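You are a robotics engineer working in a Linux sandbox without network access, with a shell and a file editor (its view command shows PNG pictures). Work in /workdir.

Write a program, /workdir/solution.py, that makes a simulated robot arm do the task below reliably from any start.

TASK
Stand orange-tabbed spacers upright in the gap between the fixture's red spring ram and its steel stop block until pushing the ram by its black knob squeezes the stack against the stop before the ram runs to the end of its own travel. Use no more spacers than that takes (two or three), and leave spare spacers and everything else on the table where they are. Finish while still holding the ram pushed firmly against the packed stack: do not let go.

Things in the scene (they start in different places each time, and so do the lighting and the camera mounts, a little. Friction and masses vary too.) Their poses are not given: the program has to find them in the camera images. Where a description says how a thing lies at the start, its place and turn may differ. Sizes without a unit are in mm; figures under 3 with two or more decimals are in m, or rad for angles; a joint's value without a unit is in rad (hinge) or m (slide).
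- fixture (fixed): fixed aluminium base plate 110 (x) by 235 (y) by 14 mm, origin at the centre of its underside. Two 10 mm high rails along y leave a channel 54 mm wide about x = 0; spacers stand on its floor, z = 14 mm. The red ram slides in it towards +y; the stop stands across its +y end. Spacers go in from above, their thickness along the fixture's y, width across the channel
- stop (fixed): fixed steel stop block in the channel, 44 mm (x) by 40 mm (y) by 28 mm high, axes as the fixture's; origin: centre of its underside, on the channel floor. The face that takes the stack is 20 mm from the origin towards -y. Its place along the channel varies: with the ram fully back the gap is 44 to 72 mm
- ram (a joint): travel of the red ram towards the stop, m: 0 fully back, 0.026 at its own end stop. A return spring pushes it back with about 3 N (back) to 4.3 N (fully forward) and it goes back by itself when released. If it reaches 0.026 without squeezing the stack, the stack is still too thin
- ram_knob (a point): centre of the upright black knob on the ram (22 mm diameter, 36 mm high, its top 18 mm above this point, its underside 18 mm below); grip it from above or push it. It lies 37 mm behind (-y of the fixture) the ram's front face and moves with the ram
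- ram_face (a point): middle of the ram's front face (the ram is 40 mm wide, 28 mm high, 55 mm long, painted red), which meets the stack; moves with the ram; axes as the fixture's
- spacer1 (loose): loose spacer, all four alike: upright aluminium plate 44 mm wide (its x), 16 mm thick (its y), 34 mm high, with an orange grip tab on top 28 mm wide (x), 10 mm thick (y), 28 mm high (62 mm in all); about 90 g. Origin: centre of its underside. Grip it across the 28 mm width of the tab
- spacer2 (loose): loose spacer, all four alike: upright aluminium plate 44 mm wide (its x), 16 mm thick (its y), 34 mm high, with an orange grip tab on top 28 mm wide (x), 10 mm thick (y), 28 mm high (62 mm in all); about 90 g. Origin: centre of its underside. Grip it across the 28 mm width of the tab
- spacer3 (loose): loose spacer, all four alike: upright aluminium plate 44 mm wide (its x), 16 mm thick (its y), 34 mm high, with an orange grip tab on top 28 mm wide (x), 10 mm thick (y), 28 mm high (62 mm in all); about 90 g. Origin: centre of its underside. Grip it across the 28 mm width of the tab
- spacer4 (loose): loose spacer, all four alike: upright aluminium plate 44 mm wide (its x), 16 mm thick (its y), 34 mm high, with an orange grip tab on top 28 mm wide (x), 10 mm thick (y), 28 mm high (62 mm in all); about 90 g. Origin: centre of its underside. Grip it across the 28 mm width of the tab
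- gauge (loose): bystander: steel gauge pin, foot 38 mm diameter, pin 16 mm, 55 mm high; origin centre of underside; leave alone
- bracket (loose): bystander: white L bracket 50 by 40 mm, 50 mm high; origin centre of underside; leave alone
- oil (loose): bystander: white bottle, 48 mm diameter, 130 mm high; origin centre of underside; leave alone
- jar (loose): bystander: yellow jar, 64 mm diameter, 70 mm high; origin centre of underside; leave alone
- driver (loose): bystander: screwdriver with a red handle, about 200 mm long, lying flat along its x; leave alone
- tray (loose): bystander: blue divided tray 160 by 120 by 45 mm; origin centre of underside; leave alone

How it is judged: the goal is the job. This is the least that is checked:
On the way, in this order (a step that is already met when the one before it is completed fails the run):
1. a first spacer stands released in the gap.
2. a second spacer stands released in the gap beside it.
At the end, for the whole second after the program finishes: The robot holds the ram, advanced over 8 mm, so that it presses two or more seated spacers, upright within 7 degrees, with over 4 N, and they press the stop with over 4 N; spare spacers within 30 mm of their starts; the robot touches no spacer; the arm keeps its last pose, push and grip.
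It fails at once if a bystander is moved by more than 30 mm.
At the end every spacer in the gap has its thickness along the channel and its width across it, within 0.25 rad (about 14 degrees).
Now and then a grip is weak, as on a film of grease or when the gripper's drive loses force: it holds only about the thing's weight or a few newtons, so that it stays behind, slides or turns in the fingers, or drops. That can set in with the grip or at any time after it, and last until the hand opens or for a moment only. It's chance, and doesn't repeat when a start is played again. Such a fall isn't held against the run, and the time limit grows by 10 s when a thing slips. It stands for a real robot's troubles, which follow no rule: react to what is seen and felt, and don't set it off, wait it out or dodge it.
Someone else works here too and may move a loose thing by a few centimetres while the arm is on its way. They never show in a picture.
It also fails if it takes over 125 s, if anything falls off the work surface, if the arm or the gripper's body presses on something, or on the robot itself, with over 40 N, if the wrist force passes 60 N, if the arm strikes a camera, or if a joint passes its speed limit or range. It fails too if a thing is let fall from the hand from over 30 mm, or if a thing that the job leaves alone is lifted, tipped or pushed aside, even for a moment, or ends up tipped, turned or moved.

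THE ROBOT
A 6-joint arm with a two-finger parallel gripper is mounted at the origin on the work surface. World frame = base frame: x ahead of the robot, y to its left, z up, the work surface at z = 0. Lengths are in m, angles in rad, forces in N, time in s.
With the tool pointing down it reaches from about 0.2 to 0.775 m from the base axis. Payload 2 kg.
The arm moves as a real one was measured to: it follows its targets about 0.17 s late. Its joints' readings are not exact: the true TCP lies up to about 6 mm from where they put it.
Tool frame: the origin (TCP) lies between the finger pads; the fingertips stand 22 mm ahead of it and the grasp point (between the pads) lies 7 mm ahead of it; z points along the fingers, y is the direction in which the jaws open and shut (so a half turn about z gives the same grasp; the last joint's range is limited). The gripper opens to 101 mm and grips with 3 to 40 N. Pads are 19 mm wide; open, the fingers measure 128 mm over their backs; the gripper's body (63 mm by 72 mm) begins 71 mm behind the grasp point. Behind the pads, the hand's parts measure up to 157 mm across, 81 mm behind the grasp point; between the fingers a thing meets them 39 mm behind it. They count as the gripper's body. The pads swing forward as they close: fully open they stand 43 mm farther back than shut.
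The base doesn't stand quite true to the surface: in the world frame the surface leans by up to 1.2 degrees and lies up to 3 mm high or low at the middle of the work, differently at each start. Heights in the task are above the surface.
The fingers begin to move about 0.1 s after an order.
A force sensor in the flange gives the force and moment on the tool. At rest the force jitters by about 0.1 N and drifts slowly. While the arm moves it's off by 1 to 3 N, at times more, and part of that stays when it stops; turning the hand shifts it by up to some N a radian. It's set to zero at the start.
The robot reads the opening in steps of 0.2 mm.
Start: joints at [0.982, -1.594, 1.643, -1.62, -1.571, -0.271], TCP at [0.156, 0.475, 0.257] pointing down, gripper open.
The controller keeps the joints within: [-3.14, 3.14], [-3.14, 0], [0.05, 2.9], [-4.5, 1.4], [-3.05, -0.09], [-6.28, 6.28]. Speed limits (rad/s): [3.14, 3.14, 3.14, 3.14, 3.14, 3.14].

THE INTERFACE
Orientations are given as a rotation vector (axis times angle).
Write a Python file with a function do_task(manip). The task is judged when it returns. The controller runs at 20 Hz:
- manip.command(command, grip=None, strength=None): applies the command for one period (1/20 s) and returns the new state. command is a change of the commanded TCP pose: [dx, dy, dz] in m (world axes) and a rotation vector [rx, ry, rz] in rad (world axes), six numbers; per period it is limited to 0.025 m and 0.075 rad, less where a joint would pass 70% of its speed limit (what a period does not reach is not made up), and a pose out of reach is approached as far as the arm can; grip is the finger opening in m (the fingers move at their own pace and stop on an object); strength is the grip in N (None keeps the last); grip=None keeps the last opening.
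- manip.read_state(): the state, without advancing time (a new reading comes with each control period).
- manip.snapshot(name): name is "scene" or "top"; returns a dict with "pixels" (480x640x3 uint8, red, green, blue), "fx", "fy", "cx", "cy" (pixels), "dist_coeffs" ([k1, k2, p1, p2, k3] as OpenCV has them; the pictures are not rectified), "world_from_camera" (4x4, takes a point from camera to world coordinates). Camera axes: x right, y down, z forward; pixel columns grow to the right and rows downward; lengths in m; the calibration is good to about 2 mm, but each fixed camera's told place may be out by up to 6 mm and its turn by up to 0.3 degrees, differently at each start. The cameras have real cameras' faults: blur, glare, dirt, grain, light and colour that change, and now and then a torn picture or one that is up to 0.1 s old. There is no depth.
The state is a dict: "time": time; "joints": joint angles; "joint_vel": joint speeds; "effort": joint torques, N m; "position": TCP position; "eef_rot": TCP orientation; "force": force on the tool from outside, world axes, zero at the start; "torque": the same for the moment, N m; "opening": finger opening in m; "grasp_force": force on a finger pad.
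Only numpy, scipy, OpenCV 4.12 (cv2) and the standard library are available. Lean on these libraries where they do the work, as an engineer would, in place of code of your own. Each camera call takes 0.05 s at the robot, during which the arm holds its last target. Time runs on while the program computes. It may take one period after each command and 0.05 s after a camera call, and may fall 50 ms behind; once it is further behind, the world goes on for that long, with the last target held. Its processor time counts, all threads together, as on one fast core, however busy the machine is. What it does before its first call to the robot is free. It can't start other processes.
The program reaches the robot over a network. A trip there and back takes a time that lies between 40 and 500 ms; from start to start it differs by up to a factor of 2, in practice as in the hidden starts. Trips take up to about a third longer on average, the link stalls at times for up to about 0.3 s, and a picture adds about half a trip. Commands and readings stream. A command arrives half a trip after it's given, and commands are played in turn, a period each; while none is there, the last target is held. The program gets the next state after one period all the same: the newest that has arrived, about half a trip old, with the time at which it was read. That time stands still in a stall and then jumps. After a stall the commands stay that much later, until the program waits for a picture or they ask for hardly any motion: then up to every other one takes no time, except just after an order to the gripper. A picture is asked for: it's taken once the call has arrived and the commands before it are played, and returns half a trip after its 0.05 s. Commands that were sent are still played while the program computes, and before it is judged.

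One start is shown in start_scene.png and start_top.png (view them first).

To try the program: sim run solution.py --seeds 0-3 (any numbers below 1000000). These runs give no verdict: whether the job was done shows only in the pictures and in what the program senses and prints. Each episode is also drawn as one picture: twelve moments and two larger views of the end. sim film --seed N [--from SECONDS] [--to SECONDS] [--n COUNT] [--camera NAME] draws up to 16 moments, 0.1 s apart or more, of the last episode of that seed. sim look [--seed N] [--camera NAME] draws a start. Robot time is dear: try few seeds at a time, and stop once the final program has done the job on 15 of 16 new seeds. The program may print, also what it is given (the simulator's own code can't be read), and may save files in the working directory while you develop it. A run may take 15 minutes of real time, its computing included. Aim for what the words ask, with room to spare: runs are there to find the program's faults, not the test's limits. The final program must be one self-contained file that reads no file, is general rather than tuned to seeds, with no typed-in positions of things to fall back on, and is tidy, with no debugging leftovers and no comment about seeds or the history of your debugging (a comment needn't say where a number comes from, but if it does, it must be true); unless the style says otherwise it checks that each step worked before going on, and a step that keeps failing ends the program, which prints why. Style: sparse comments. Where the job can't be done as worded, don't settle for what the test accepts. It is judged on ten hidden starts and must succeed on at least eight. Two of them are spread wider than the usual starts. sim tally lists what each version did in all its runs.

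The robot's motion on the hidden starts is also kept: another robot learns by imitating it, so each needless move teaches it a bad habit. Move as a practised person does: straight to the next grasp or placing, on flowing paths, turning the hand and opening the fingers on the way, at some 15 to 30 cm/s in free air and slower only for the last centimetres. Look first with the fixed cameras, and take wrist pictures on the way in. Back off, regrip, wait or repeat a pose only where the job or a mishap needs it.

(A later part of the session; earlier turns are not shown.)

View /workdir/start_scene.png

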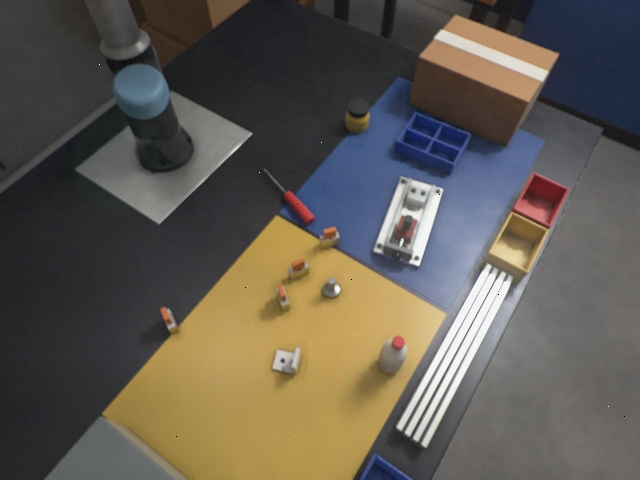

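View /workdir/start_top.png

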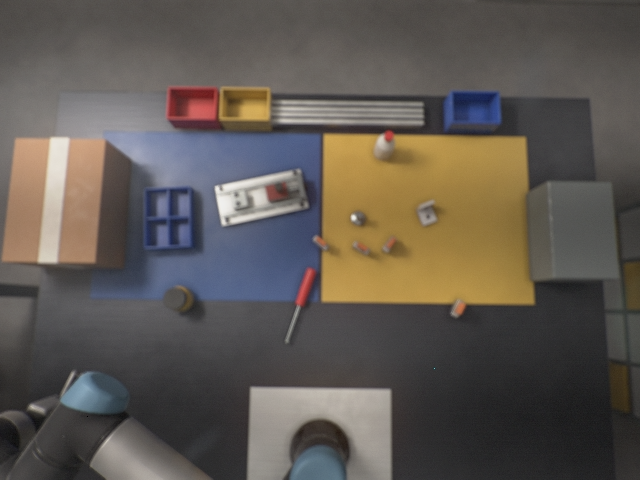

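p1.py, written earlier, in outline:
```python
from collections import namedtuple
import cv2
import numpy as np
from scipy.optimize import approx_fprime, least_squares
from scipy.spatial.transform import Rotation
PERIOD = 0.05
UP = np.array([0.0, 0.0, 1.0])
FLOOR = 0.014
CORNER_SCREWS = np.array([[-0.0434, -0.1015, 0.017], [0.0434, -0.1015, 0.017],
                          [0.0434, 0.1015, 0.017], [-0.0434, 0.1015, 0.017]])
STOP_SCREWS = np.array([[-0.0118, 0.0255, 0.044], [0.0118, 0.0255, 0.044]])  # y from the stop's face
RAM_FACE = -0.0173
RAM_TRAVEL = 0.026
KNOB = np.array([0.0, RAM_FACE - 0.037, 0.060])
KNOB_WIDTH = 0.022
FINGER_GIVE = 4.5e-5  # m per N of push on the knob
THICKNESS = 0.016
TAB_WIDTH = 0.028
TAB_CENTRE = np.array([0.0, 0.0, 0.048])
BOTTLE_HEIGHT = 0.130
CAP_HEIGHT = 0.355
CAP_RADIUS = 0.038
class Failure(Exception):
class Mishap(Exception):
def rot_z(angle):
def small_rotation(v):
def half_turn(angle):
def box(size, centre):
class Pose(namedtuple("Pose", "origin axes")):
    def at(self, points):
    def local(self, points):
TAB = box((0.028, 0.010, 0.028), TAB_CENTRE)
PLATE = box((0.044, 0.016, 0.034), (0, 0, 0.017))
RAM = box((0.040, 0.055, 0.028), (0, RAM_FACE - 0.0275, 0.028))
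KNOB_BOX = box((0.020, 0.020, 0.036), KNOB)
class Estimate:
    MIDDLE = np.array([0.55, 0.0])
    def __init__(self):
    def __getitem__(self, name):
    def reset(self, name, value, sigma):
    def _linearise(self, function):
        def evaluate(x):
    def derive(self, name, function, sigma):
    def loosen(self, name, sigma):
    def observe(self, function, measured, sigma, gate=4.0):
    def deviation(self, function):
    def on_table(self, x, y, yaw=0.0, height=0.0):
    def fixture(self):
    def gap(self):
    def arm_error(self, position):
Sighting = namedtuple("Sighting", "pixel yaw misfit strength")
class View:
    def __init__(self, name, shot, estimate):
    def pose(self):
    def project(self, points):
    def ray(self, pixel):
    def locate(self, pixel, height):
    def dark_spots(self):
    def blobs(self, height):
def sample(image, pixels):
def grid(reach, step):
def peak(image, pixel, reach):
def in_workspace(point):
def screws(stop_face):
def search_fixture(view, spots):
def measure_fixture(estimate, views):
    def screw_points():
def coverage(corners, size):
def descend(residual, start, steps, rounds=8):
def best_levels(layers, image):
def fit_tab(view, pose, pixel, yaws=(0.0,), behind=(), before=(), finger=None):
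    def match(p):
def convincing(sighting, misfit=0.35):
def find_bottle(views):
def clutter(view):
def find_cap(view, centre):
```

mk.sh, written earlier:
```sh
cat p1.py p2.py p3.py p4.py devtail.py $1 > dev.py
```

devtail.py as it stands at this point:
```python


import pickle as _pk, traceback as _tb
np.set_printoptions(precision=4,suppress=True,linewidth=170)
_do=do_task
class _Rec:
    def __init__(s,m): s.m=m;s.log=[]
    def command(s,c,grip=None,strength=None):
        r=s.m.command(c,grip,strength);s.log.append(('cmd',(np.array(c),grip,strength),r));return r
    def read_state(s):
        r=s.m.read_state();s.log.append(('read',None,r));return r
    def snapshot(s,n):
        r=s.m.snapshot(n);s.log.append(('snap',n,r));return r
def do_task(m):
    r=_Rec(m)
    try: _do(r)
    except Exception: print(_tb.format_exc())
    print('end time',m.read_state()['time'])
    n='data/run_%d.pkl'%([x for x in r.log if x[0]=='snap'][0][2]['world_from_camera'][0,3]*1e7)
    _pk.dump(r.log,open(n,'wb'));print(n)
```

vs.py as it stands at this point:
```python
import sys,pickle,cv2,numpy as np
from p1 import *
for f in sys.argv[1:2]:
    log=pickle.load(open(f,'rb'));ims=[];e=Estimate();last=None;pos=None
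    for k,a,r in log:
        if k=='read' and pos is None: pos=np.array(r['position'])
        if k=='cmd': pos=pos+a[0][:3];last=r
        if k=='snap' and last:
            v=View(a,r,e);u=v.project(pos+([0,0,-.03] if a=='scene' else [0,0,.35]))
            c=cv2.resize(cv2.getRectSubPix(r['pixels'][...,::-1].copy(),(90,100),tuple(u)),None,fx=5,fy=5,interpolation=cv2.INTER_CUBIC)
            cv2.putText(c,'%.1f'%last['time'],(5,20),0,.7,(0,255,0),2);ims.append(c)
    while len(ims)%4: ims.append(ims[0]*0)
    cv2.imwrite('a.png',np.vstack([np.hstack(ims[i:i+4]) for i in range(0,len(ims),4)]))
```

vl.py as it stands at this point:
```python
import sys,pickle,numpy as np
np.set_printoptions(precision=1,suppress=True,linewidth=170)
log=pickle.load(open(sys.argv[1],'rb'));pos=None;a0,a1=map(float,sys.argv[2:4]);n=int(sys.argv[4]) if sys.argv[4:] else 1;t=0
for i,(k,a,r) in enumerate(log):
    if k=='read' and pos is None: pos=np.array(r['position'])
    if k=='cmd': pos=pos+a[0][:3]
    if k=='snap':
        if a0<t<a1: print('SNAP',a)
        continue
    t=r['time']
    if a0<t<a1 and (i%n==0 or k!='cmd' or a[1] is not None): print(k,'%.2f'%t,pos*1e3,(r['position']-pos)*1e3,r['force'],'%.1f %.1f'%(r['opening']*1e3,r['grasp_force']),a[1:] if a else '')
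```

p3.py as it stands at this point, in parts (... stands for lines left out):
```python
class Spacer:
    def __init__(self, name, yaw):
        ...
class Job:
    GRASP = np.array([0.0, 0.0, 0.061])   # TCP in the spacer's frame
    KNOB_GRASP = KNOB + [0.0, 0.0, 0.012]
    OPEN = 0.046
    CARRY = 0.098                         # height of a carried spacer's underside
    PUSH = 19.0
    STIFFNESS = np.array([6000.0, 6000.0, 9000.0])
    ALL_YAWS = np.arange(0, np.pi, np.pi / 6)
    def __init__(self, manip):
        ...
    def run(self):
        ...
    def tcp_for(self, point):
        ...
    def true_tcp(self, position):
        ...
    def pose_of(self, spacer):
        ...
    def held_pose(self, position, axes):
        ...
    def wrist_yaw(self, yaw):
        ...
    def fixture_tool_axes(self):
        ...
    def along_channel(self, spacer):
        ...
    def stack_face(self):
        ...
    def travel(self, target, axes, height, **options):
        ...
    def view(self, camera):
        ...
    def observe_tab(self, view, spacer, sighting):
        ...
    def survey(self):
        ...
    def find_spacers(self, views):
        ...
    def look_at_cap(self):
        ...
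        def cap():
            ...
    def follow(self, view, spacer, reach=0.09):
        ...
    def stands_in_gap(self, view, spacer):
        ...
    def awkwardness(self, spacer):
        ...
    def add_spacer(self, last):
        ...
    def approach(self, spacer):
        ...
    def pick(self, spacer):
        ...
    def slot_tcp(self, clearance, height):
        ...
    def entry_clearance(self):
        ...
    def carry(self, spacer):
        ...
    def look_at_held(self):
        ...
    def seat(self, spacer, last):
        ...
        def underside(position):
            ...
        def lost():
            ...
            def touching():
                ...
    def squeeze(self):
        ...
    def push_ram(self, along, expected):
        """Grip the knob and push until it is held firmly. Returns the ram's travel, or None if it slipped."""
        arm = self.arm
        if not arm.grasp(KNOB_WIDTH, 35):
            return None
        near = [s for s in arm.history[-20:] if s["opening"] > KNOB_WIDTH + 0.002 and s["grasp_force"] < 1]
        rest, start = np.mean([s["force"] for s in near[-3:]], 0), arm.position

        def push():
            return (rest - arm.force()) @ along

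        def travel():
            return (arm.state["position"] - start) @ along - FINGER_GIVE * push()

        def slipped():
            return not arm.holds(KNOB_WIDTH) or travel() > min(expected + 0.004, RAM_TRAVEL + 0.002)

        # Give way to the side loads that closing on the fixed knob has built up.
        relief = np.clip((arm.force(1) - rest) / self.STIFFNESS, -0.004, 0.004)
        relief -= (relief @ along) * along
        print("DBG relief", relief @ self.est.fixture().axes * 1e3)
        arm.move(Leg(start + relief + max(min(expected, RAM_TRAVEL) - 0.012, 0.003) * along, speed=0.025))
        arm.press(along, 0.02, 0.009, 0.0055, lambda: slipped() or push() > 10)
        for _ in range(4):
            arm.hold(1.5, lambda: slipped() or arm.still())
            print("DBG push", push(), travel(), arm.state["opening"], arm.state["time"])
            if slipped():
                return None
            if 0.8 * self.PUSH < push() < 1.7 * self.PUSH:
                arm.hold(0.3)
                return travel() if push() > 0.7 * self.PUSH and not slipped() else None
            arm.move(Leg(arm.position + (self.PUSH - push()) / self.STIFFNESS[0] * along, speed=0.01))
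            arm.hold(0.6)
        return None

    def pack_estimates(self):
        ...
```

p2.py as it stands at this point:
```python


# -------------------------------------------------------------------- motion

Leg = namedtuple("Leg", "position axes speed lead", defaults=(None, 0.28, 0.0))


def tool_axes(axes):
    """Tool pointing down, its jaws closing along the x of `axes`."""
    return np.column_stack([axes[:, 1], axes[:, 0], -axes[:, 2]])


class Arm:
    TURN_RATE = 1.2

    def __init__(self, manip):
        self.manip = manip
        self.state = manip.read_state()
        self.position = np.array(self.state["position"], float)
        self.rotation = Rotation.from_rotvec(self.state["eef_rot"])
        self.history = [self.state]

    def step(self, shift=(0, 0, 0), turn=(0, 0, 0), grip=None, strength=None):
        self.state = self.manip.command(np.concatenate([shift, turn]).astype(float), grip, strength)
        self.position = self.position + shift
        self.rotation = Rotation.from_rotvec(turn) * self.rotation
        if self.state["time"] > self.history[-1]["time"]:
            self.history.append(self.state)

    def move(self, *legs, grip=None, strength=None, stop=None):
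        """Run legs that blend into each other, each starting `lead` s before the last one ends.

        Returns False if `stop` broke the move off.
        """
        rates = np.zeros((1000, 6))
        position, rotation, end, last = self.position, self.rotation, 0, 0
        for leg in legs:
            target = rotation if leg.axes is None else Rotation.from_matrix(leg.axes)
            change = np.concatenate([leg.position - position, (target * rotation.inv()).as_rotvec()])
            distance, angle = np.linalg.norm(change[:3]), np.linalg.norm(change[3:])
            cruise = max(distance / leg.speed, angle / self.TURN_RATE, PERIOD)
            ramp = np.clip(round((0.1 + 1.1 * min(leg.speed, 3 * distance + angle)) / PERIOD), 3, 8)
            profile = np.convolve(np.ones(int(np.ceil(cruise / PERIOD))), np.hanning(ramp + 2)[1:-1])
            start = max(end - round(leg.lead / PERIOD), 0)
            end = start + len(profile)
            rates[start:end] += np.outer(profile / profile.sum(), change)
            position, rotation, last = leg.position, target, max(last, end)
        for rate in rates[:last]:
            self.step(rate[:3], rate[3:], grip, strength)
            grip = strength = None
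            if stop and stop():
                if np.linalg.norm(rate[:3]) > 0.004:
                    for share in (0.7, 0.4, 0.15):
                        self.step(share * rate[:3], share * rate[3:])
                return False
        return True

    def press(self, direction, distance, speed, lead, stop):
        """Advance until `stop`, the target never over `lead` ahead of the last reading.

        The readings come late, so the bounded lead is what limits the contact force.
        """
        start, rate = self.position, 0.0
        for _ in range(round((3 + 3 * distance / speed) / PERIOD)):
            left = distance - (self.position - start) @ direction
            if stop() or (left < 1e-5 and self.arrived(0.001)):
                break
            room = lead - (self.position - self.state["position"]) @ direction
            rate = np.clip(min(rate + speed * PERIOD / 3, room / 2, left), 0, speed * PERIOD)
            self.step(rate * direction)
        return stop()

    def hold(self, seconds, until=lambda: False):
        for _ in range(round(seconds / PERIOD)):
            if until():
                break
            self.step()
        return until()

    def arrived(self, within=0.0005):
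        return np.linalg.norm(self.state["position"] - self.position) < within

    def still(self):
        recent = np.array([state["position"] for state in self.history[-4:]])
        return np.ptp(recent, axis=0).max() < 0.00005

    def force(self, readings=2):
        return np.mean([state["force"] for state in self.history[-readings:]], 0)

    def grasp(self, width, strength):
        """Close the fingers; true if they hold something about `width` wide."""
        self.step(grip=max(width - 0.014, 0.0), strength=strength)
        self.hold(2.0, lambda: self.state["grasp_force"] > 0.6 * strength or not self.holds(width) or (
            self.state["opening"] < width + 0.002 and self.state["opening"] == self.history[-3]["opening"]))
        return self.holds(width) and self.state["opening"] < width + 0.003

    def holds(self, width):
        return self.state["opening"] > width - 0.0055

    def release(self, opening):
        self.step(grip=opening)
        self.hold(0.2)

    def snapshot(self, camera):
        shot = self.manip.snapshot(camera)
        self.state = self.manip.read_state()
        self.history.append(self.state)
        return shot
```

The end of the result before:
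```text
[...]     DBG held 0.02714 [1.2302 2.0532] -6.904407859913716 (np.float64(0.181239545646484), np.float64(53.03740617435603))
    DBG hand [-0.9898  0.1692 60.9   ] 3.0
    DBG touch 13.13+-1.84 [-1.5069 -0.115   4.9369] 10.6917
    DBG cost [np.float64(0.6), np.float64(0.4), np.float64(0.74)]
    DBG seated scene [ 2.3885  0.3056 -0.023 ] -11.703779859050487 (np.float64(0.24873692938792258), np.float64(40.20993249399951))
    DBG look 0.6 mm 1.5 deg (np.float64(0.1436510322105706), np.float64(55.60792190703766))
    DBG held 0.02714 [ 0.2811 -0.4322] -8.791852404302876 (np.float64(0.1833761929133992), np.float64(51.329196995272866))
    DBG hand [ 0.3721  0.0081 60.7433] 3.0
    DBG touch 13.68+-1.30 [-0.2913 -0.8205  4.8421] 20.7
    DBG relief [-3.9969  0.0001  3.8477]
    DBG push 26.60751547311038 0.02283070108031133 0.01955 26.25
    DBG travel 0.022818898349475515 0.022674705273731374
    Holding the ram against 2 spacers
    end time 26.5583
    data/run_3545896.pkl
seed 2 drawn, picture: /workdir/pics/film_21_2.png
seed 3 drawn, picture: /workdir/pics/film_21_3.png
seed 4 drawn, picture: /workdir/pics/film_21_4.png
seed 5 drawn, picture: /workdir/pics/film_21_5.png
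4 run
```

```bash
cd /workdir; sim film --seed 3 --from 4.2 --to 9.5 --n 12; python3 vs.py data/run_3545896.pkl; ls -t pics | head -3; ls data/run*; python3 vl.py data/run_3513030.pkl 0 6 4; python3 vl.py data/run_3545896.pkl 21.5 27 2
```

View /workdir/a.png

```text
picture: /workdir/pics/part_0_3.png
part_0_3.png
film_21_5.png
film_21_4.png
data/run_3513030.pkl
data/run_3545896.pkl
data/run_3596737.pkl
data/run_3644467.pkl
read 0.32 [156.2 475.  257. ] [ 0. -0.  0.] [ 0.1 -0.2 -0.1] 100.7 0.0 
SNAP scene
read 0.78 [156.2 475.  257. ] [ 0. -0.  0.] [-0.1 -0.1  0.2] 100.7 0.0 
cmd 1.26 [156.4 474.7 256.9] [-0.2  0.3  0.1] [-0.1 -0.1  0.2] 100.7 0.0 (0.046, None)
cmd 1.41 [162.5 464.  254.5] [-6.3 10.9  2.5] [-0.2 -0.1  0.2] 100.7 0.0 (None, None)
cmd 1.61 [186.7 421.9 244.7] [-30.4  52.9  12.3] [0.1 0.  0.3] 99.6 0.0 (None, None)
cmd 1.80 [213.8 374.7 233.7] [-52.1  90.9  21.1] [-1.   0.9  0.3] 82.8 0.0 (None, None)
cmd 2.01 [240.9 327.5 222.8] [-57.4 101.1  23.6] [-1.8  0.9 -0.8] 51.8 0.0 (None, None)
cmd 2.21 [268.  280.4 211.9] [-58.8 104.   24.4] [-0.3  1.5 -0.4] 46.0 0.0 (None, None)
cmd 2.41 [295.1 233.2 200.9] [-59.1 104.7  24.5] [-1.   0.6 -0. ] 46.0 0.0 (None, None)
cmd 2.60 [322.2 186.  190. ] [-61.2 108.3  25.2] [ 0.1 -0.2  0.5] 46.0 0.0 (None, None)
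cmd 2.81 [349.2 138.8 179. ] [-60.2 106.7  24.8] [-1.2 -0.4 -1.1] 46.0 0.0 (None, None)
cmd 2.99 [376.3  91.7 168.1] [-62.5 110.8  25.6] [ 0.4 -0.8  0.5] 46.0 0.0 (None, None)
cmd 3.19 [403.4  44.5 157.2] [-62.5 110.9  25.6] [-0.8 -0.3 -0. ] 46.0 0.0 (None, None)
cmd 3.41 [430.5  -2.7 146.2] [-60.3 107.   24.8] [-0.8  0.3  0.7] 46.0 0.0 (None, None)
cmd 3.61 [457.6 -49.9 135.3] [-60.4 107.1  24.9] [-0.9 -0.6  0.2] 46.0 0.0 (None, None)
cmd 3.80 [483.7 -95.3 124.7] [-60.6 107.3  25. ] [-0.2  0.7  1.3] 46.0 0.0 (None, None)
cmd 4.01 [ 494.7 -114.4  120.3] [-43.4  77.2  18.1] [ 0.9  0.6 -0.6] 46.0 0.0 (None, None)
SNAP scene
read 4.53 [ 494.9 -114.7  120.2] [-0.8  1.3  0.3] [-0.9 -0.3  0.5] 46.0 0.0 
SNAP top
read 4.97 [ 494.9 -114.7  120.2] [-0.  0. -0.] [ 0.1 -0.3  0.2] 46.0 0.0 
cmd 5.19 [ 498.6 -118.1  118. ] [-3.7  3.4  2.2] [ 0.  -0.3  0.1] 46.0 0.0 (None, None)
cmd 5.39 [ 516.2 -134.1  107.4] [-21.3  19.3  12.8] [-0.2 -0.5  0. ] 46.0 0.0 (None, None)
cmd 5.59 [ 527.8 -144.6   93. ] [-29.2  26.5  25.2] [-1.5  0.7  0.2] 46.0 0.0 (None, None)
cmd 5.79 [ 528.  -144.8   72.8] [-14.7  13.4  36.5] [-0.5  0.1 -0.5] 46.0 0.0 (None, None)
cmd 5.98 [ 528.  -144.8   60.3] [-3.   2.8 37.1] [-0.1 -0.9  0.4] 46.0 0.0 (None, None)
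cmd 21.52 [625.  192.5  78.2] [ 2.1 20.5  1.3] [ 0.5 -0.7  0.5] 46.0 0.0 (None, None)
cmd 21.62 [624.1 183.4  77.6] [ 2.8 28.1  1.8] [-0.2 -0.1  0.5] 46.0 0.0 (None, None)
cmd 21.71 [623.1 174.2  77. ] [ 3.3 32.4  2. ] [-0.6  0.3 -0.3] 46.0 0.0 (None, None)
cmd 21.80 [622.2 165.   76.5] [ 3.5 34.5  2.2] [0.6 0.4 0.5] 46.0 0.0 (None, None)
cmd 21.91 [621.3 156.5  75.9] [ 3.5 33.7  2.1] [-0.3  0.2  0.3] 46.0 0.0 (None, None)
cmd 22.02 [621.  153.6  75.7] [ 2.8 26.8  1.7] [ 0.  -0.5  0.4] 46.0 0.0 (None, None)
cmd 22.11 [621.  153.6  75.7] [ 1.9 18.4  1.2] [ 0.   0.8 -0.3] 46.0 0.0 (None, None)
cmd 22.21 [621.  153.6  75.7] [1.  9.6 0.6] [ 0.6 -0.1  0.1] 46.0 0.0 (0.007999999999999998, 35)
cmd 22.31 [621.  153.6  75.7] [0.5 3.6 0.3] [ 0.2 -0.3  0. ] 46.0 0.0 (None, None)
cmd 22.42 [621.  153.6  75.7] [0.1 1.  0.1] [ 0.1 -0.3  0.4] 46.0 0.0 (None, None)
cmd 22.52 [621.  153.6  75.7] [0.  0.3 0. ] [-0.2 -0.5 -0.4] 42.1 0.0 (None, None)
cmd 22.62 [621.  153.6  75.7] [ 0.   0.1 -0. ] [-0.6 -0.1 -0. ] 29.4 0.0 (None, None)
cmd 22.70 [621.  153.6  75.7] [-1.2  0.2  0.2] [-32.6  -0.7  34.6] 20.0 26.4 (None, None)
cmd 22.82 [620.7 154.7  76.1] [-1.1 -0.8  0.1] [-20.7  -1.   18.2] 20.0 28.7 (None, None)
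cmd 22.91 [620.2 156.9  77. ] [-0.5 -3.  -0.8] [-20.4  -1.   18.2] 20.0 28.7 (None, None)
cmd 23.01 [619.6 159.   77.8] [ 0.1 -5.2 -1.6] [-20.2  -1.   17.9] 20.0 28.7 (None, None)
cmd 23.11 [619.  161.2  78.6] [ 0.6 -7.  -2.3] [-16.7  -2.4  13.1] 20.0 28.8 (None, None)
cmd 23.22 [618.5 163.4  79.4] [ 1.  -7.9 -2.9] [-8.7 -3.3  3.1] 19.8 30.1 (None, None)
cmd 23.32 [618.2 164.5  79.8] [ 1.2 -7.3 -3.1] [ 1.2 -4.1 -9.3] 19.8 31.6 (None, None)
cmd 23.42 [618.2 164.5  79.8] [ 1.1 -5.6 -2.9] [ 12.4  -5.6 -21.4] 19.8 33.1 (None, None)
cmd 23.51 [618.2 164.7  79.8] [ 1.  -4.1 -2.7] [ 22.1  -6.6 -32.5] 19.6 34.4 (None, None)
cmd 23.61 [618.3 165.5  79.8] [ 0.9 -3.5 -2.6] [ 28.6  -7.7 -40.7] 19.6 35.3 (None, None)
cmd 23.71 [618.4 166.4  79.8] [ 0.8 -3.8 -2.5] [ 31.6  -7.2 -42.2] 19.6 35.6 (None, None)
cmd 23.82 [618.5 167.3  79.8] [ 0.8 -4.4 -2.5] [ 32.4  -7.7 -43.1] 19.6 35.7 (None, None)
cmd 23.92 [618.5 168.2  79.9] [ 0.7 -4.8 -2.5] [ 32.8  -7.6 -42.9] 19.6 35.7 (None, None)
cmd 24.01 [618.6 168.9  79.9] [ 0.7 -4.8 -2.5] [ 32.3  -7.9 -43. ] 19.6 35.7 (None, None)
cmd 24.11 [618.7 169.7  79.9] [ 0.7 -4.8 -2.5] [ 32.8  -8.  -43.3] 19.6 35.7 (None, None)
cmd 24.22 [618.8 170.5  79.9] [ 0.7 -4.7 -2.5] [ 32.6  -7.9 -42.6] 19.6 35.7 (None, None)
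cmd 24.32 [618.9 171.4  79.9] [ 0.7 -4.8 -2.5] [ 32.7  -8.1 -43.1] 19.6 35.7 (None, None)
cmd 24.41 [619.  172.1  79.9] [ 0.7 -4.8 -2.5] [ 32.7  -8.  -43. ] 19.6 35.7 (None, None)
cmd 24.52 [619.  172.9  79.9] [ 0.8 -4.7 -2.5] [ 32.3  -8.5 -43.3] 19.6 35.7 (None, None)
cmd 24.62 [619.1 173.7  80. ] [ 0.8 -4.7 -2.5] [ 32.6  -8.3 -43.3] 19.6 35.7 (None, None)
cmd 24.72 [619.2 174.5  80. ] [ 0.8 -4.7 -2.5] [ 32.8  -7.9 -42.8] 19.6 35.7 (None, None)
cmd 24.82 [619.3 175.3  80. ] [ 0.8 -4.8 -2.5] [ 33.3  -8.4 -42.8] 19.6 35.7 (None, None)
cmd 24.92 [619.4 176.1  80. ] [ 0.8 -4.7 -2.5] [ 32.7  -8.  -43.1] 19.6 35.7 (None, None)
cmd 25.02 [619.4 176.8  80. ] [ 0.8 -4.7 -2.5] [ 32.9  -8.2 -42.4] 19.6 35.7 (None, None)
cmd 25.11 [619.5 177.6  80. ] [ 0.8 -4.8 -2.5] [ 33.5  -8.5 -42.8] 19.6 35.7 (None, None)
cmd 25.21 [619.6 178.4  80. ] [ 0.8 -4.8 -2.5] [ 33.2  -8.7 -42.7] 19.6 35.7 (None, None)
cmd 25.32 [619.7 179.2  80.1] [ 0.8 -4.8 -2.5] [ 32.4  -8.7 -42.8] 19.6 35.7 (None, None)
cmd 25.42 [619.8 180.   80.1] [ 0.8 -4.8 -2.5] [ 32.2  -8.6 -42.1] 19.6 35.7 (None, None)
cmd 25.52 [619.8 180.7  80.1] [ 0.8 -4.8 -2.5] [ 32.4  -8.4 -42.7] 19.6 35.7 (None, None)
cmd 25.61 [619.9 181.5  80.1] [ 0.8 -4.8 -2.5] [ 32.4  -8.3 -42.3] 19.6 35.7 (None, None)
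cmd 25.72 [620.  182.2  80.1] [ 0.8 -5.1 -2.5] [ 31.4 -13.1 -40.9] 19.6 35.7 (None, None)
cmd 25.82 [620.  182.5  80.1] [ 0.8 -5.2 -2.5] [ 29.  -17.3 -39.9] 19.6 35.8 (None, None)
cmd 25.92 [620.  182.5  80.1] [ 0.8 -5.  -2.5] [ 27.6 -21.9 -38.7] 19.6 35.9 (None, None)
cmd 26.01 [620.  182.5  80.1] [ 0.9 -4.9 -2.5] [ 26.7 -26.  -37.7] 19.6 36.0 (None, None)
cmd 26.12 [620.  182.5  80.1] [ 0.9 -4.8 -2.5] [ 25.2 -28.5 -36.8] 19.6 36.0 (None, None)
cmd 26.21 [620.  182.5  80.1] [ 0.9 -4.8 -2.5] [ 24.8 -28.7 -36.3] 19.6 36.0 (None, None)
cmd 26.31 [620.  182.5  80.1] [ 0.9 -4.8 -2.5] [ 24.7 -29.3 -37. ] 19.6 36.0 (None, None)
cmd 26.41 [620.  182.5  80.1] [ 0.9 -4.8 -2.5] [ 24.9 -29.1 -36.7] 19.6 36.0 (None, None)
cmd 26.50 [620.  182.5  80.1] [ 0.9 -4.8 -2.5] [ 25.3 -29.2 -36.6] 19.6 36.0 (None, None)
```

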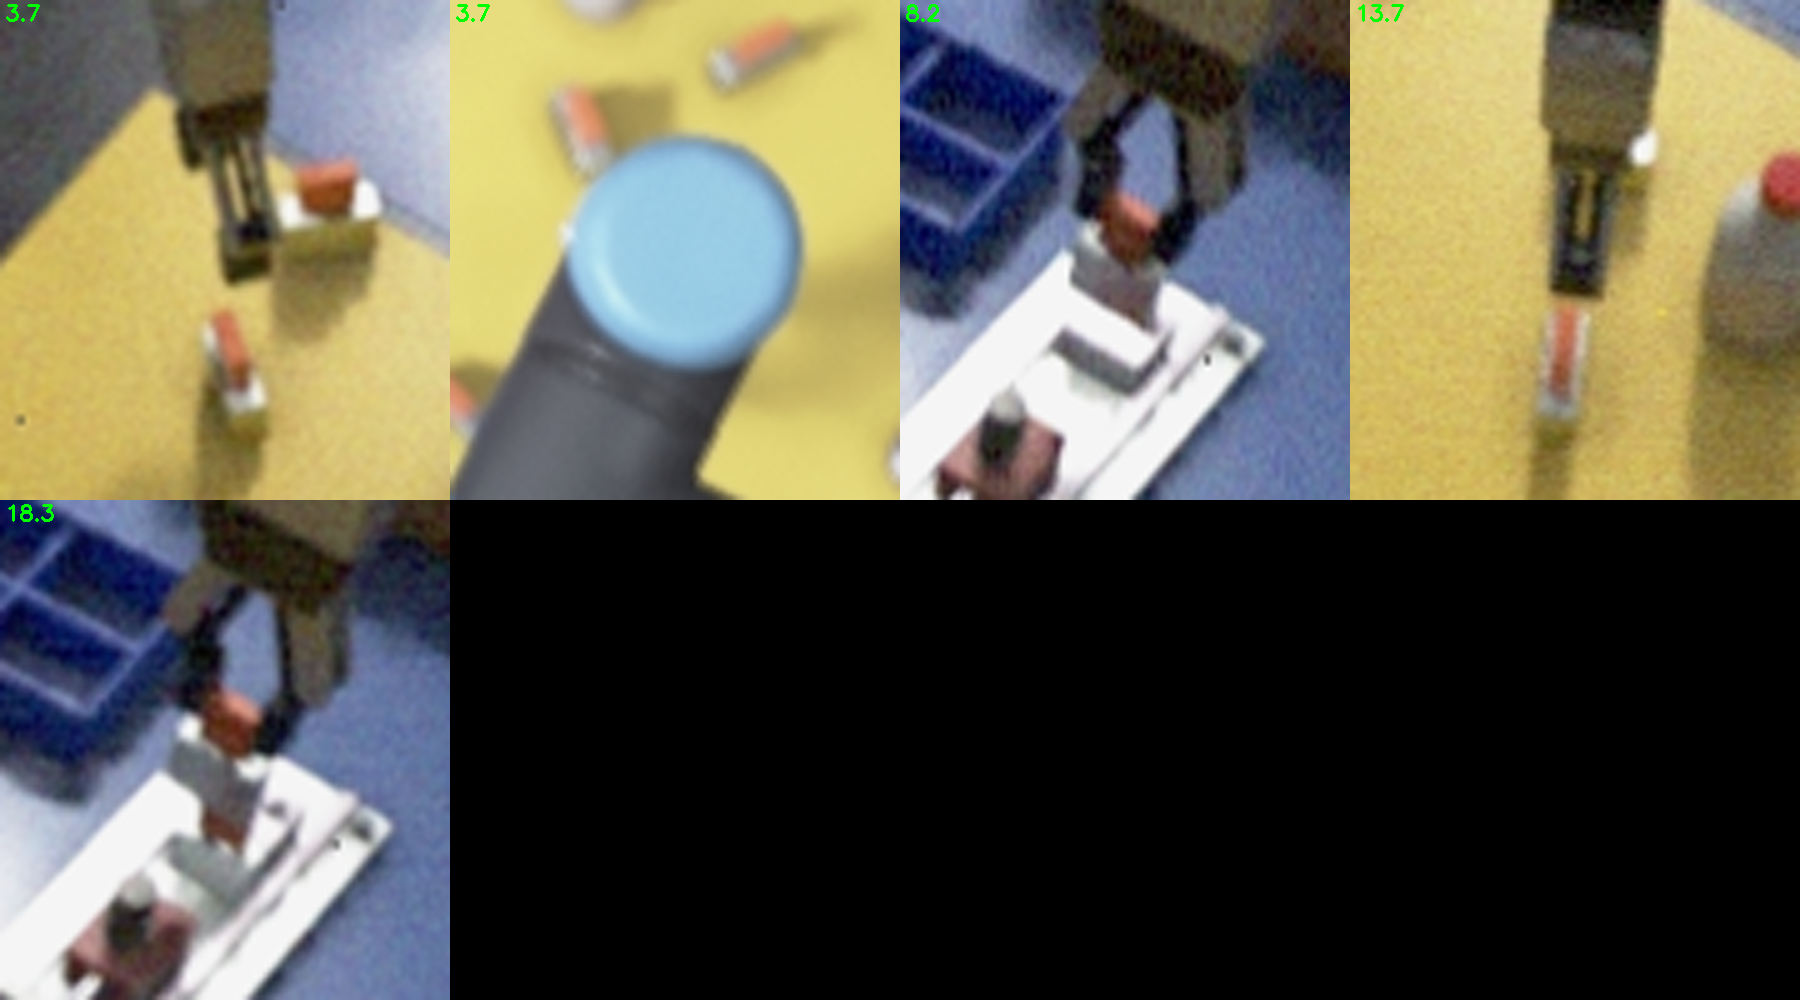

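View /workdir/pics/part_0_3.png

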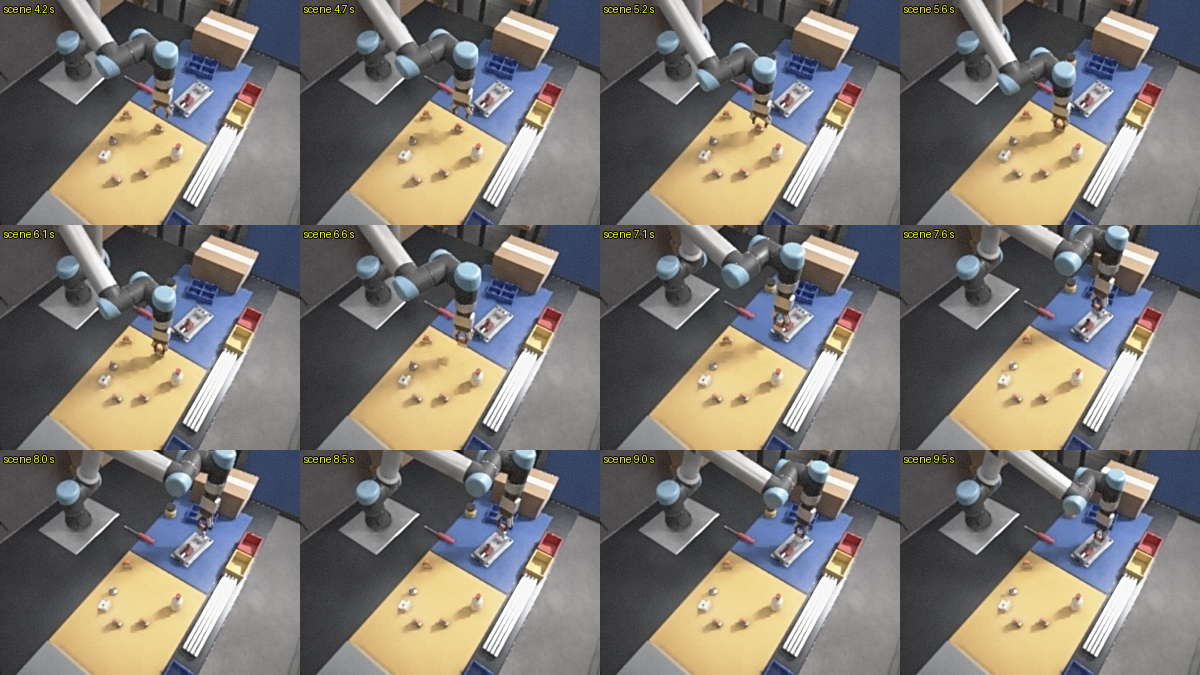

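```bash
cd /workdir; python3 - <<'E'
s=open('devtail.py').read()
s=s.replace("r=s.m.snapshot(n);s.log.append(('snap',n,r));return r","""r=s.m.snapshot(n);s.log.append(('snap',n,r))
        if not s.f: s.n='data/run_%d.pkl'%(r['world_from_camera'][0,3]*1e7);s.f=open(s.n,'wb');print(s.n)
        s.flush();return r
    def flush(s):
        _pk.dump(s.log,s.f);s.f.flush();s.log=[]""").replace("s.log=[]\n    def command","s.log=[];s.f=None\n    def command")
s=s.replace("strength),r));return r","strength),r))\n        if len(s.log)>10: s.flush()\n        return r")
s=s[:s.index("    n='data/run_%d.pkl'%([x")]+"    r.flush()\n"
open('devtail.py','w').write(s)
open('ld.py','w').write('''import pickle
def ld(f):
    f=open(f,'rb');L=[]
    while True:
        try: L+=pickle.load(f)
        except EOFError: return L
''')
for f in ('vs.py','vl.py'):
    s=open(f).read().replace("pickle.load(open(f,'rb'))","ld(f)").replace("pickle.load(open(sys.argv[1],'rb'))","ld(sys.argv[1])");open(f,'w').write("from ld import ld\n"+s)
s=open('p3.py').read()
a=s.index('        if not arm.grasp(KNOB_WIDTH, 35)');b=s.index('        def push():')
s=s[:a]+'''        # The knob cannot move sideways: close on it gently, then centre the hand on it.
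        arm.step(grip=KNOB_WIDTH - 0.014, strength=7)
        arm.hold(2.0, lambda: arm.state["opening"] < self.OPEN - 0.002)
        rest, start = arm.force(3), arm.position
        arm.hold(2.0, arm.fingers_still)
        across = self.est.fixture().axes[:, 0]
        load = (arm.force() - rest) @ across
        play = max(arm.state["opening"] - KNOB_WIDTH, 0) / 2 * np.sign(load)
        relief = arm.state["position"] - start + play * across
        relief -= (relief @ along) * along
        print("DBG relief", relief @ self.est.fixture().axes * 1e3, arm.force() - rest, arm.state["opening"], arm.state["time"])
        if not arm.holds(KNOB_WIDTH):
            return None
        arm.move(Leg(start + relief, speed=0.02))
        arm.step(strength=35)

'''+s[b:]
a=s.index('        # Give way to the side');b=s.index('        arm.move(Leg(start + relief + max')
s=s[:a]+s[b:]
s=s.replace('arm.press(along, 0.02, 0.009, 0.0055, lambda: slipped() or push() > 10)','arm.press(along, 0.02, 0.008, 0.0045, lambda: slipped() or push() > 9)')
s=s.replace('print("DBG push", push(),','print("DBG push", (arm.force()-rest)@self.est.fixture().axes,')
open('p3.py','w').write(s)
s=open('p2.py').read()
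s=s.replace('''    def force(self''','''    def fingers_still(self):
        return np.ptp([state["opening"] for state in self.history[-3:]]) < 0.0003

    def force(self''')
s=s.replace('''self.state["opening"] < width + 0.002 and self.state["opening"] == self.history[-3]["opening"]))''','''self.state["opening"] < width + 0.002 and self.fingers_still()))''')
open('p2.py','w').write(s)
E
sh mk.sh; sim run dev.py --seeds 3,6,7 | sed 's/np.float64//g'
```

```text
seed 3: stopped at 14.37 s: the force at the wrist passed 60 N (14.37 s, 0.53 s of it while the program computed)
  peaks (forces smoothed over 0.04 s; joint_speed as a share of its limit): {'wrist_N': 60.76, 'joint_speed': 0.28}; upsets: ['spacer1 was moved 25 mm at 5.3 s']
  printed:
    data/run_3443323.pkl
    Gap 64.6 mm
    DBG cost [(0.57), (0.36), (0.48), (0.26)]
    DBG cap [342.5453 159.8148] [343.286  159.0879] ((1.051496345671658), (0.38896139885972403))
    DBG look 0.8 mm -4.2 deg ((0.14585197098651093), (55.35825787444304))
    DBG held 0.02714 [ 3.4177 -4.2661] 15.657990060244737 ((0.2701285078391682), (33.427371177887046))
    DBG hand [ 1.4358  0.1196 44.8188] 3.5
    DBG touch 30.26+-2.51 [-2.9018 -0.8728 14.1007] 9.475
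    spacer 4 touched down too high
    DBG held 0.027370000000000002 [ 2.1942 -2.0001] 14.635260933854399 ((0.3330694037648626), (30.301665404572848))
    DBG hand [ 3.9779  0.9204 38.9381] 3.0
    DBG touch 28.43+-3.01 [-3.3856  0.0687 19.077 ] 11.8417
    spacer 4 touched down too high
    DBG held 0.027370000000000002 [ 1.3884 -1.1082] -0.842643057882281 ((0.29294376515153975), (33.867767315124134))
    DBG hand [ 5.8131  1.6683 35.9684] 3.0
    DBG touch 25.91+-3.46 [-2.9322 -0.7875 14.5024] 14.1917
    spacer 4 touched down too high
seed 6: ran (15.48 s, 0.61 s of it while the program computed)
  peaks (forces smoothed over 0.04 s; joint_speed as a share of its limit): {'wrist_N': 12.16, 'joint_speed': 0.39}
  printed:
    data/run_3986586.pkl
    Gap 61.2 mm
    DBG cost [(0.46), (0.35), (0.29), (0.5)]
    DBG cap [363.2261 205.4975] [364.7829 203.7062] ((1.0179283696632073), (0.5416542536446816))
    DBG look 0.6 mm -5.5 deg ((0.10209399112446484), (34.07193516252503))
    DBG held 0.02714 [ 1.5435 -1.2545] -13.687854359963978 ((0.21280444381974395), (25.45050684282279))
    DBG hand [ 1.1911  0.0133 59.2876] 3.0
    DBG touch 16.37+-1.60 [-1.684   0.2444  7.7261] 9.975
    DBG cost [(0.46), (0.42), (0.5)]
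    DBG seated scene [-4.6043 -4.0225 -0.0071] -18.239611716325552 ((40444.4005183745), (-1.7063226321322036))
    DBG seated top [ 3.6195  4.4364 -0.0071] 1.3389555470345171 ((0.17843637826346279), (45.91510712955413))
    Mishap: spacer 3 is not seen where it was put
    Stopped: not yet
    end time 14.1
seed 7: ran (18.75 s, 0.75 s of it while the program computed)
  peaks (forces smoothed over 0.04 s; joint_speed as a share of its limit): {'wrist_N': 10.23, 'joint_speed': 0.37}
  printed:
    data/run_3296910.pkl
    Gap 67.6 mm
    DBG cost [(0.26), (0.59), (0.33), (0.39)]
    DBG cap [380.2766 228.4933] [381.1044 225.2622] ((1.0355222654862775), (0.28915072223240124))
    DBG look 0.5 mm -2.3 deg ((0.09568683021672242), (37.20944642074187))
    DBG held 0.02714 [1.5744 2.3026] -11.314030505401366 ((0.1140738012642855), (37.37999208121469))
    DBG hand [-0.6985  0.2223 60.7162] 3.0
    DBG touch 15.76+-1.56 [-0.9454  0.6384  3.7053] 9.65
    DBG cost [(0.6), (0.33), (0.39)]
    DBG seated scene [ 2.2504  1.7092 -0.0123] -1.793222201033592 ((0.060381791468580845), (46.50852143095167))
    DBG look 0.2 mm 0.1 deg ((0.05110324839642398), (45.234577233701955))
    DBG held 0.026680000000000002 [ 2.1778 -4.4368] -19.65496076124517 ((0.4485764431028084), (17.172694918992573))
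    DBG held 0.026680000000000002 [ 2.2899 -4.8502] -19.239881020684198 ((0.4247551603203817), (17.4497087944456))
    DBG held 0.026680000000000002 [ 2.2919 -5.018 ] -19.486682605518887 ((0.4274238988369568), (17.518089068745272))
    Stopped: the held spacer cannot be made out above the gap
    end time 17.3583
seed 3 drawn, picture: /workdir/pics/film_24_3.png
seed 6 drawn, picture: /workdir/pics/film_24_6.png
seed 7 drawn, picture: /workdir/pics/film_24_7.png
3 run
```

```bash
cd /workdir; cat > vh.py <<'E'
from ld import ld
import sys,glob,pickle,cv2,numpy as np
from p1 import *
ims=[]
for f in sys.argv[1:]:
    log=ld(f);e=Estimate();last=None;n=0
    for i,(k,a,r) in enumerate(log):
        if k=='cmd': last=r
        if k=='snap' and last and a=='scene' and .024<last['opening']<.03 and n<2 and log[i-1][0]=='cmd':
            v=View(a,r,e);u=v.project(last['position']+[0,0,-.02]);n+=1
            z=lambda im:cv2.resize(cv2.getRectSubPix(im,(50,60),tuple(u)),None,fx=6,fy=6,interpolation=cv2.INTER_CUBIC)
            ims.append(np.vstack([z(r['pixels'][...,::-1].copy()),z(np.clip(np.dstack([v.orange*2.5+60]*3),0,255).astype(np.uint8))]))
while len(ims)%6: ims.append(ims[0]*0)
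cv2.imwrite('a.png',np.vstack([np.hstack(ims[i:i+6]) for i in range(0,len(ims),6)]))
E
python3 vh.py data/run_{3443323,3986586,3296910,3513030,3596737,3545896}.pkl
```

View /workdir/a.png

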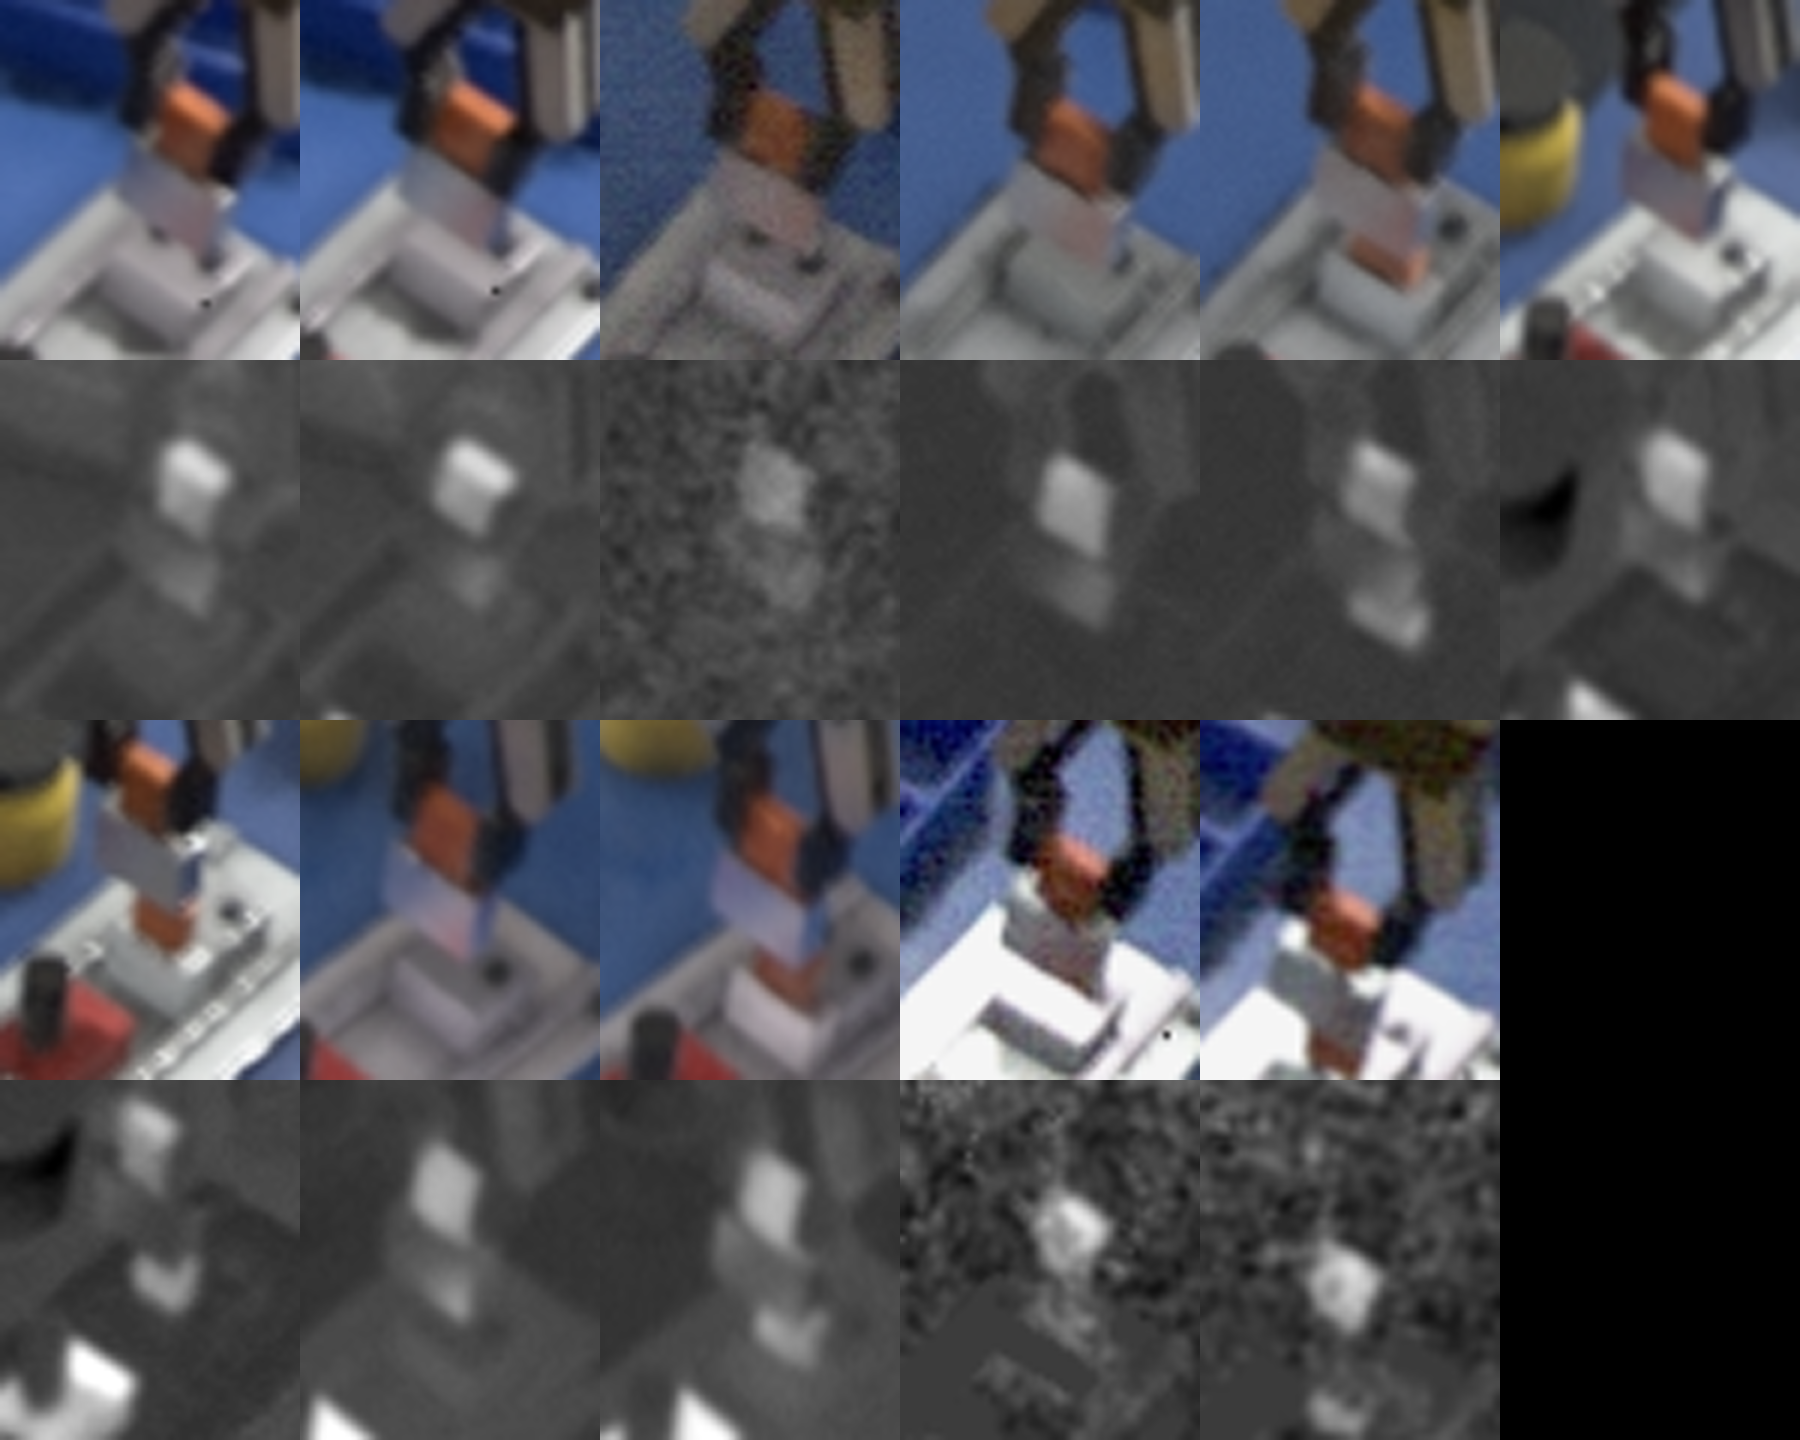

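```bash
cd /workdir; cat > cal.py <<'E'
from ld import ld
import glob,pickle,copy
exec(open('p1.py').read()+open('p2.py').read()+open('p3.py').read())
np.set_printoptions(precision=2,suppress=True,linewidth=170)
class M:
    def read_state(s): return dict(position=np.zeros(3),eef_rot=np.zeros(3),time=0)
sets=[]
def mk(shots):
    j=Job(M());it=iter(shots);j.view=lambda c:View(c,next(it),j.est);j.survey();return j
out,_=pickle.load(open(glob.glob('data/ex1*')[0],'rb'))
sets.append((mk([o[1] for o in out]),[(p,s) for c,p,s in out[4:] if c=='top'][:2]+[(out[10][1],out[10][2])]))
for f in glob.glob('data/run_*'):
    L=ld(f);sn=[i for i,x in enumerate(L) if x[0]=='snap']
    sets.append((mk([L[i][2] for i in sn]),[(L[i][2],L[i+1][2]) for i in sn[2:] if L[i][1]=='top' and i+1<len(L) and L[i+1][2]['position'][2]<.14]))
obs=[]
for j,cs in sets:
    o=[]
    for p,s in cs:
        v=View('top',p,j.est);a=-Rotation.from_rotvec(s['eef_rot']).as_matrix()[:,2]
        u=find_cap(v,s['position']+.35*a);print(s['position'],u,find_cap.dbg[:2])
        if u is not None:o.append((v,s['position'],a,u))
    obs.append(o)
for H in np.arange(.325,.37,.005):
    tot=0;ms=[]
    for (j,_),o in zip(sets,obs):
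        e=j.est;x,c=e.x.copy(),e.cov.copy()
        for v,p,a,u in o:
            f=lambda:v.project(p+e.arm_error(p)+H*a+e['cap'])
            pr,J=e._linearise(f);m=u-pr;tot+=m@np.linalg.solve(J@e.cov@J.T+.16*np.eye(2),m);ms.append(m);e.observe(f,u,.4,99)
        e.x,e.cov=x,c
    print(round(H,3),round(tot,1),len(ms),np.mean(ms,0),np.std(ms,0))
# kinematics
def fk(q):
    d=[.1625,0,0,.1333,.0997,.0996];a=[0,-.425,-.3922,0,0,0];al=[np.pi/2,0,0,np.pi/2,-np.pi/2,0];T=np.diag([-1.,-1,1,1])
    for i in range(6):
        c,s,ca,sa=np.cos(q[i]),np.sin(q[i]),np.cos(al[i]),np.sin(al[i]);T=T@np.array([[c,-s*ca,s*sa,a[i]*c],[s,c*ca,-c*sa,a[i]*s],[0,sa,ca,d[i]],[0,0,0,1]])
    return T
for c,p,s in out[::4]: print((fk(s['joints'])[:3,3]-s['position'])*1e3)
E
python3 cal.py
```

```text
[0.55 0.12 0.16] [217.19 180.53] (np.float64(0.9406470965947127), np.float64(0.35364824715933985))
[ 0.45 -0.1   0.13] [363.12 246.97] (np.float64(1.0194254313154205), np.float64(0.22754263331727387))
[ 0.35 -0.3   0.13] [494.97 310.49] (np.float64(1.0108540707579683), np.float64(0.39929927554349653))
[ 0.49 -0.1   0.12] [369.04 220.96] (np.float64(1.0221913291702454), np.float64(0.285141174050457))
[ 0.55 -0.02  0.13] [317.33 192.51] (np.float64(1.0305550213894767), np.float64(0.31434110480274136))
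[ 0.48 -0.11  0.12] [380.34 228.49] (np.float64(1.0401191560414405), np.float64(0.39520698320062664))
[ 0.54 -0.1   0.12] [363.89 206.73] (np.float64(0.9761520210236947), np.float64(0.5152116651408765))
[ 0.7  -0.03  0.12] None (np.float64(1.017578373619271), np.float64(0.8932307668475747))
[ 0.49 -0.11  0.12] [378.58 218.99] (np.float64(1.0292255250361022), np.float64(0.5030868947701048))
[ 0.7  -0.03  0.12] None (np.float64(1.0072245414882988), np.float64(0.6735312581973769))
[ 0.59 -0.04  0.12] [342.51 159.8 ] (np.float64(1.0563242436164815), np.float64(0.3960497601649653))
[ 0.7  -0.09  0.12] [367.51 110.33] (np.float64(1.0388043480280944), np.float64(0.45325332723992773))
0.325 72.1 10 [ 0.08 -1.88] [3.45 2.29]
0.33 54.1 10 [-0.12 -1.35] [3.1  1.97]
0.335 39.8 10 [-0.33 -0.81] [2.75 1.69]
0.34 29.3 10 [-0.53 -0.26] [2.41 1.48]
0.345 22.4 10 [-0.74  0.3 ] [2.06 1.38]
0.35 19.1 10 [-0.95  0.86] [1.72 1.42]
0.355 19.5 10 [-1.17  1.43] [1.4  1.59]
0.36 23.4 10 [-1.38  2.01] [1.11 1.86]
0.365 30.8 10 [-1.6   2.59] [0.9  2.19]
[  0.53  -0.47 211.39]
[ -0.13  -0.7  211.34]
[ -0.44  -0.55 211.32]
```

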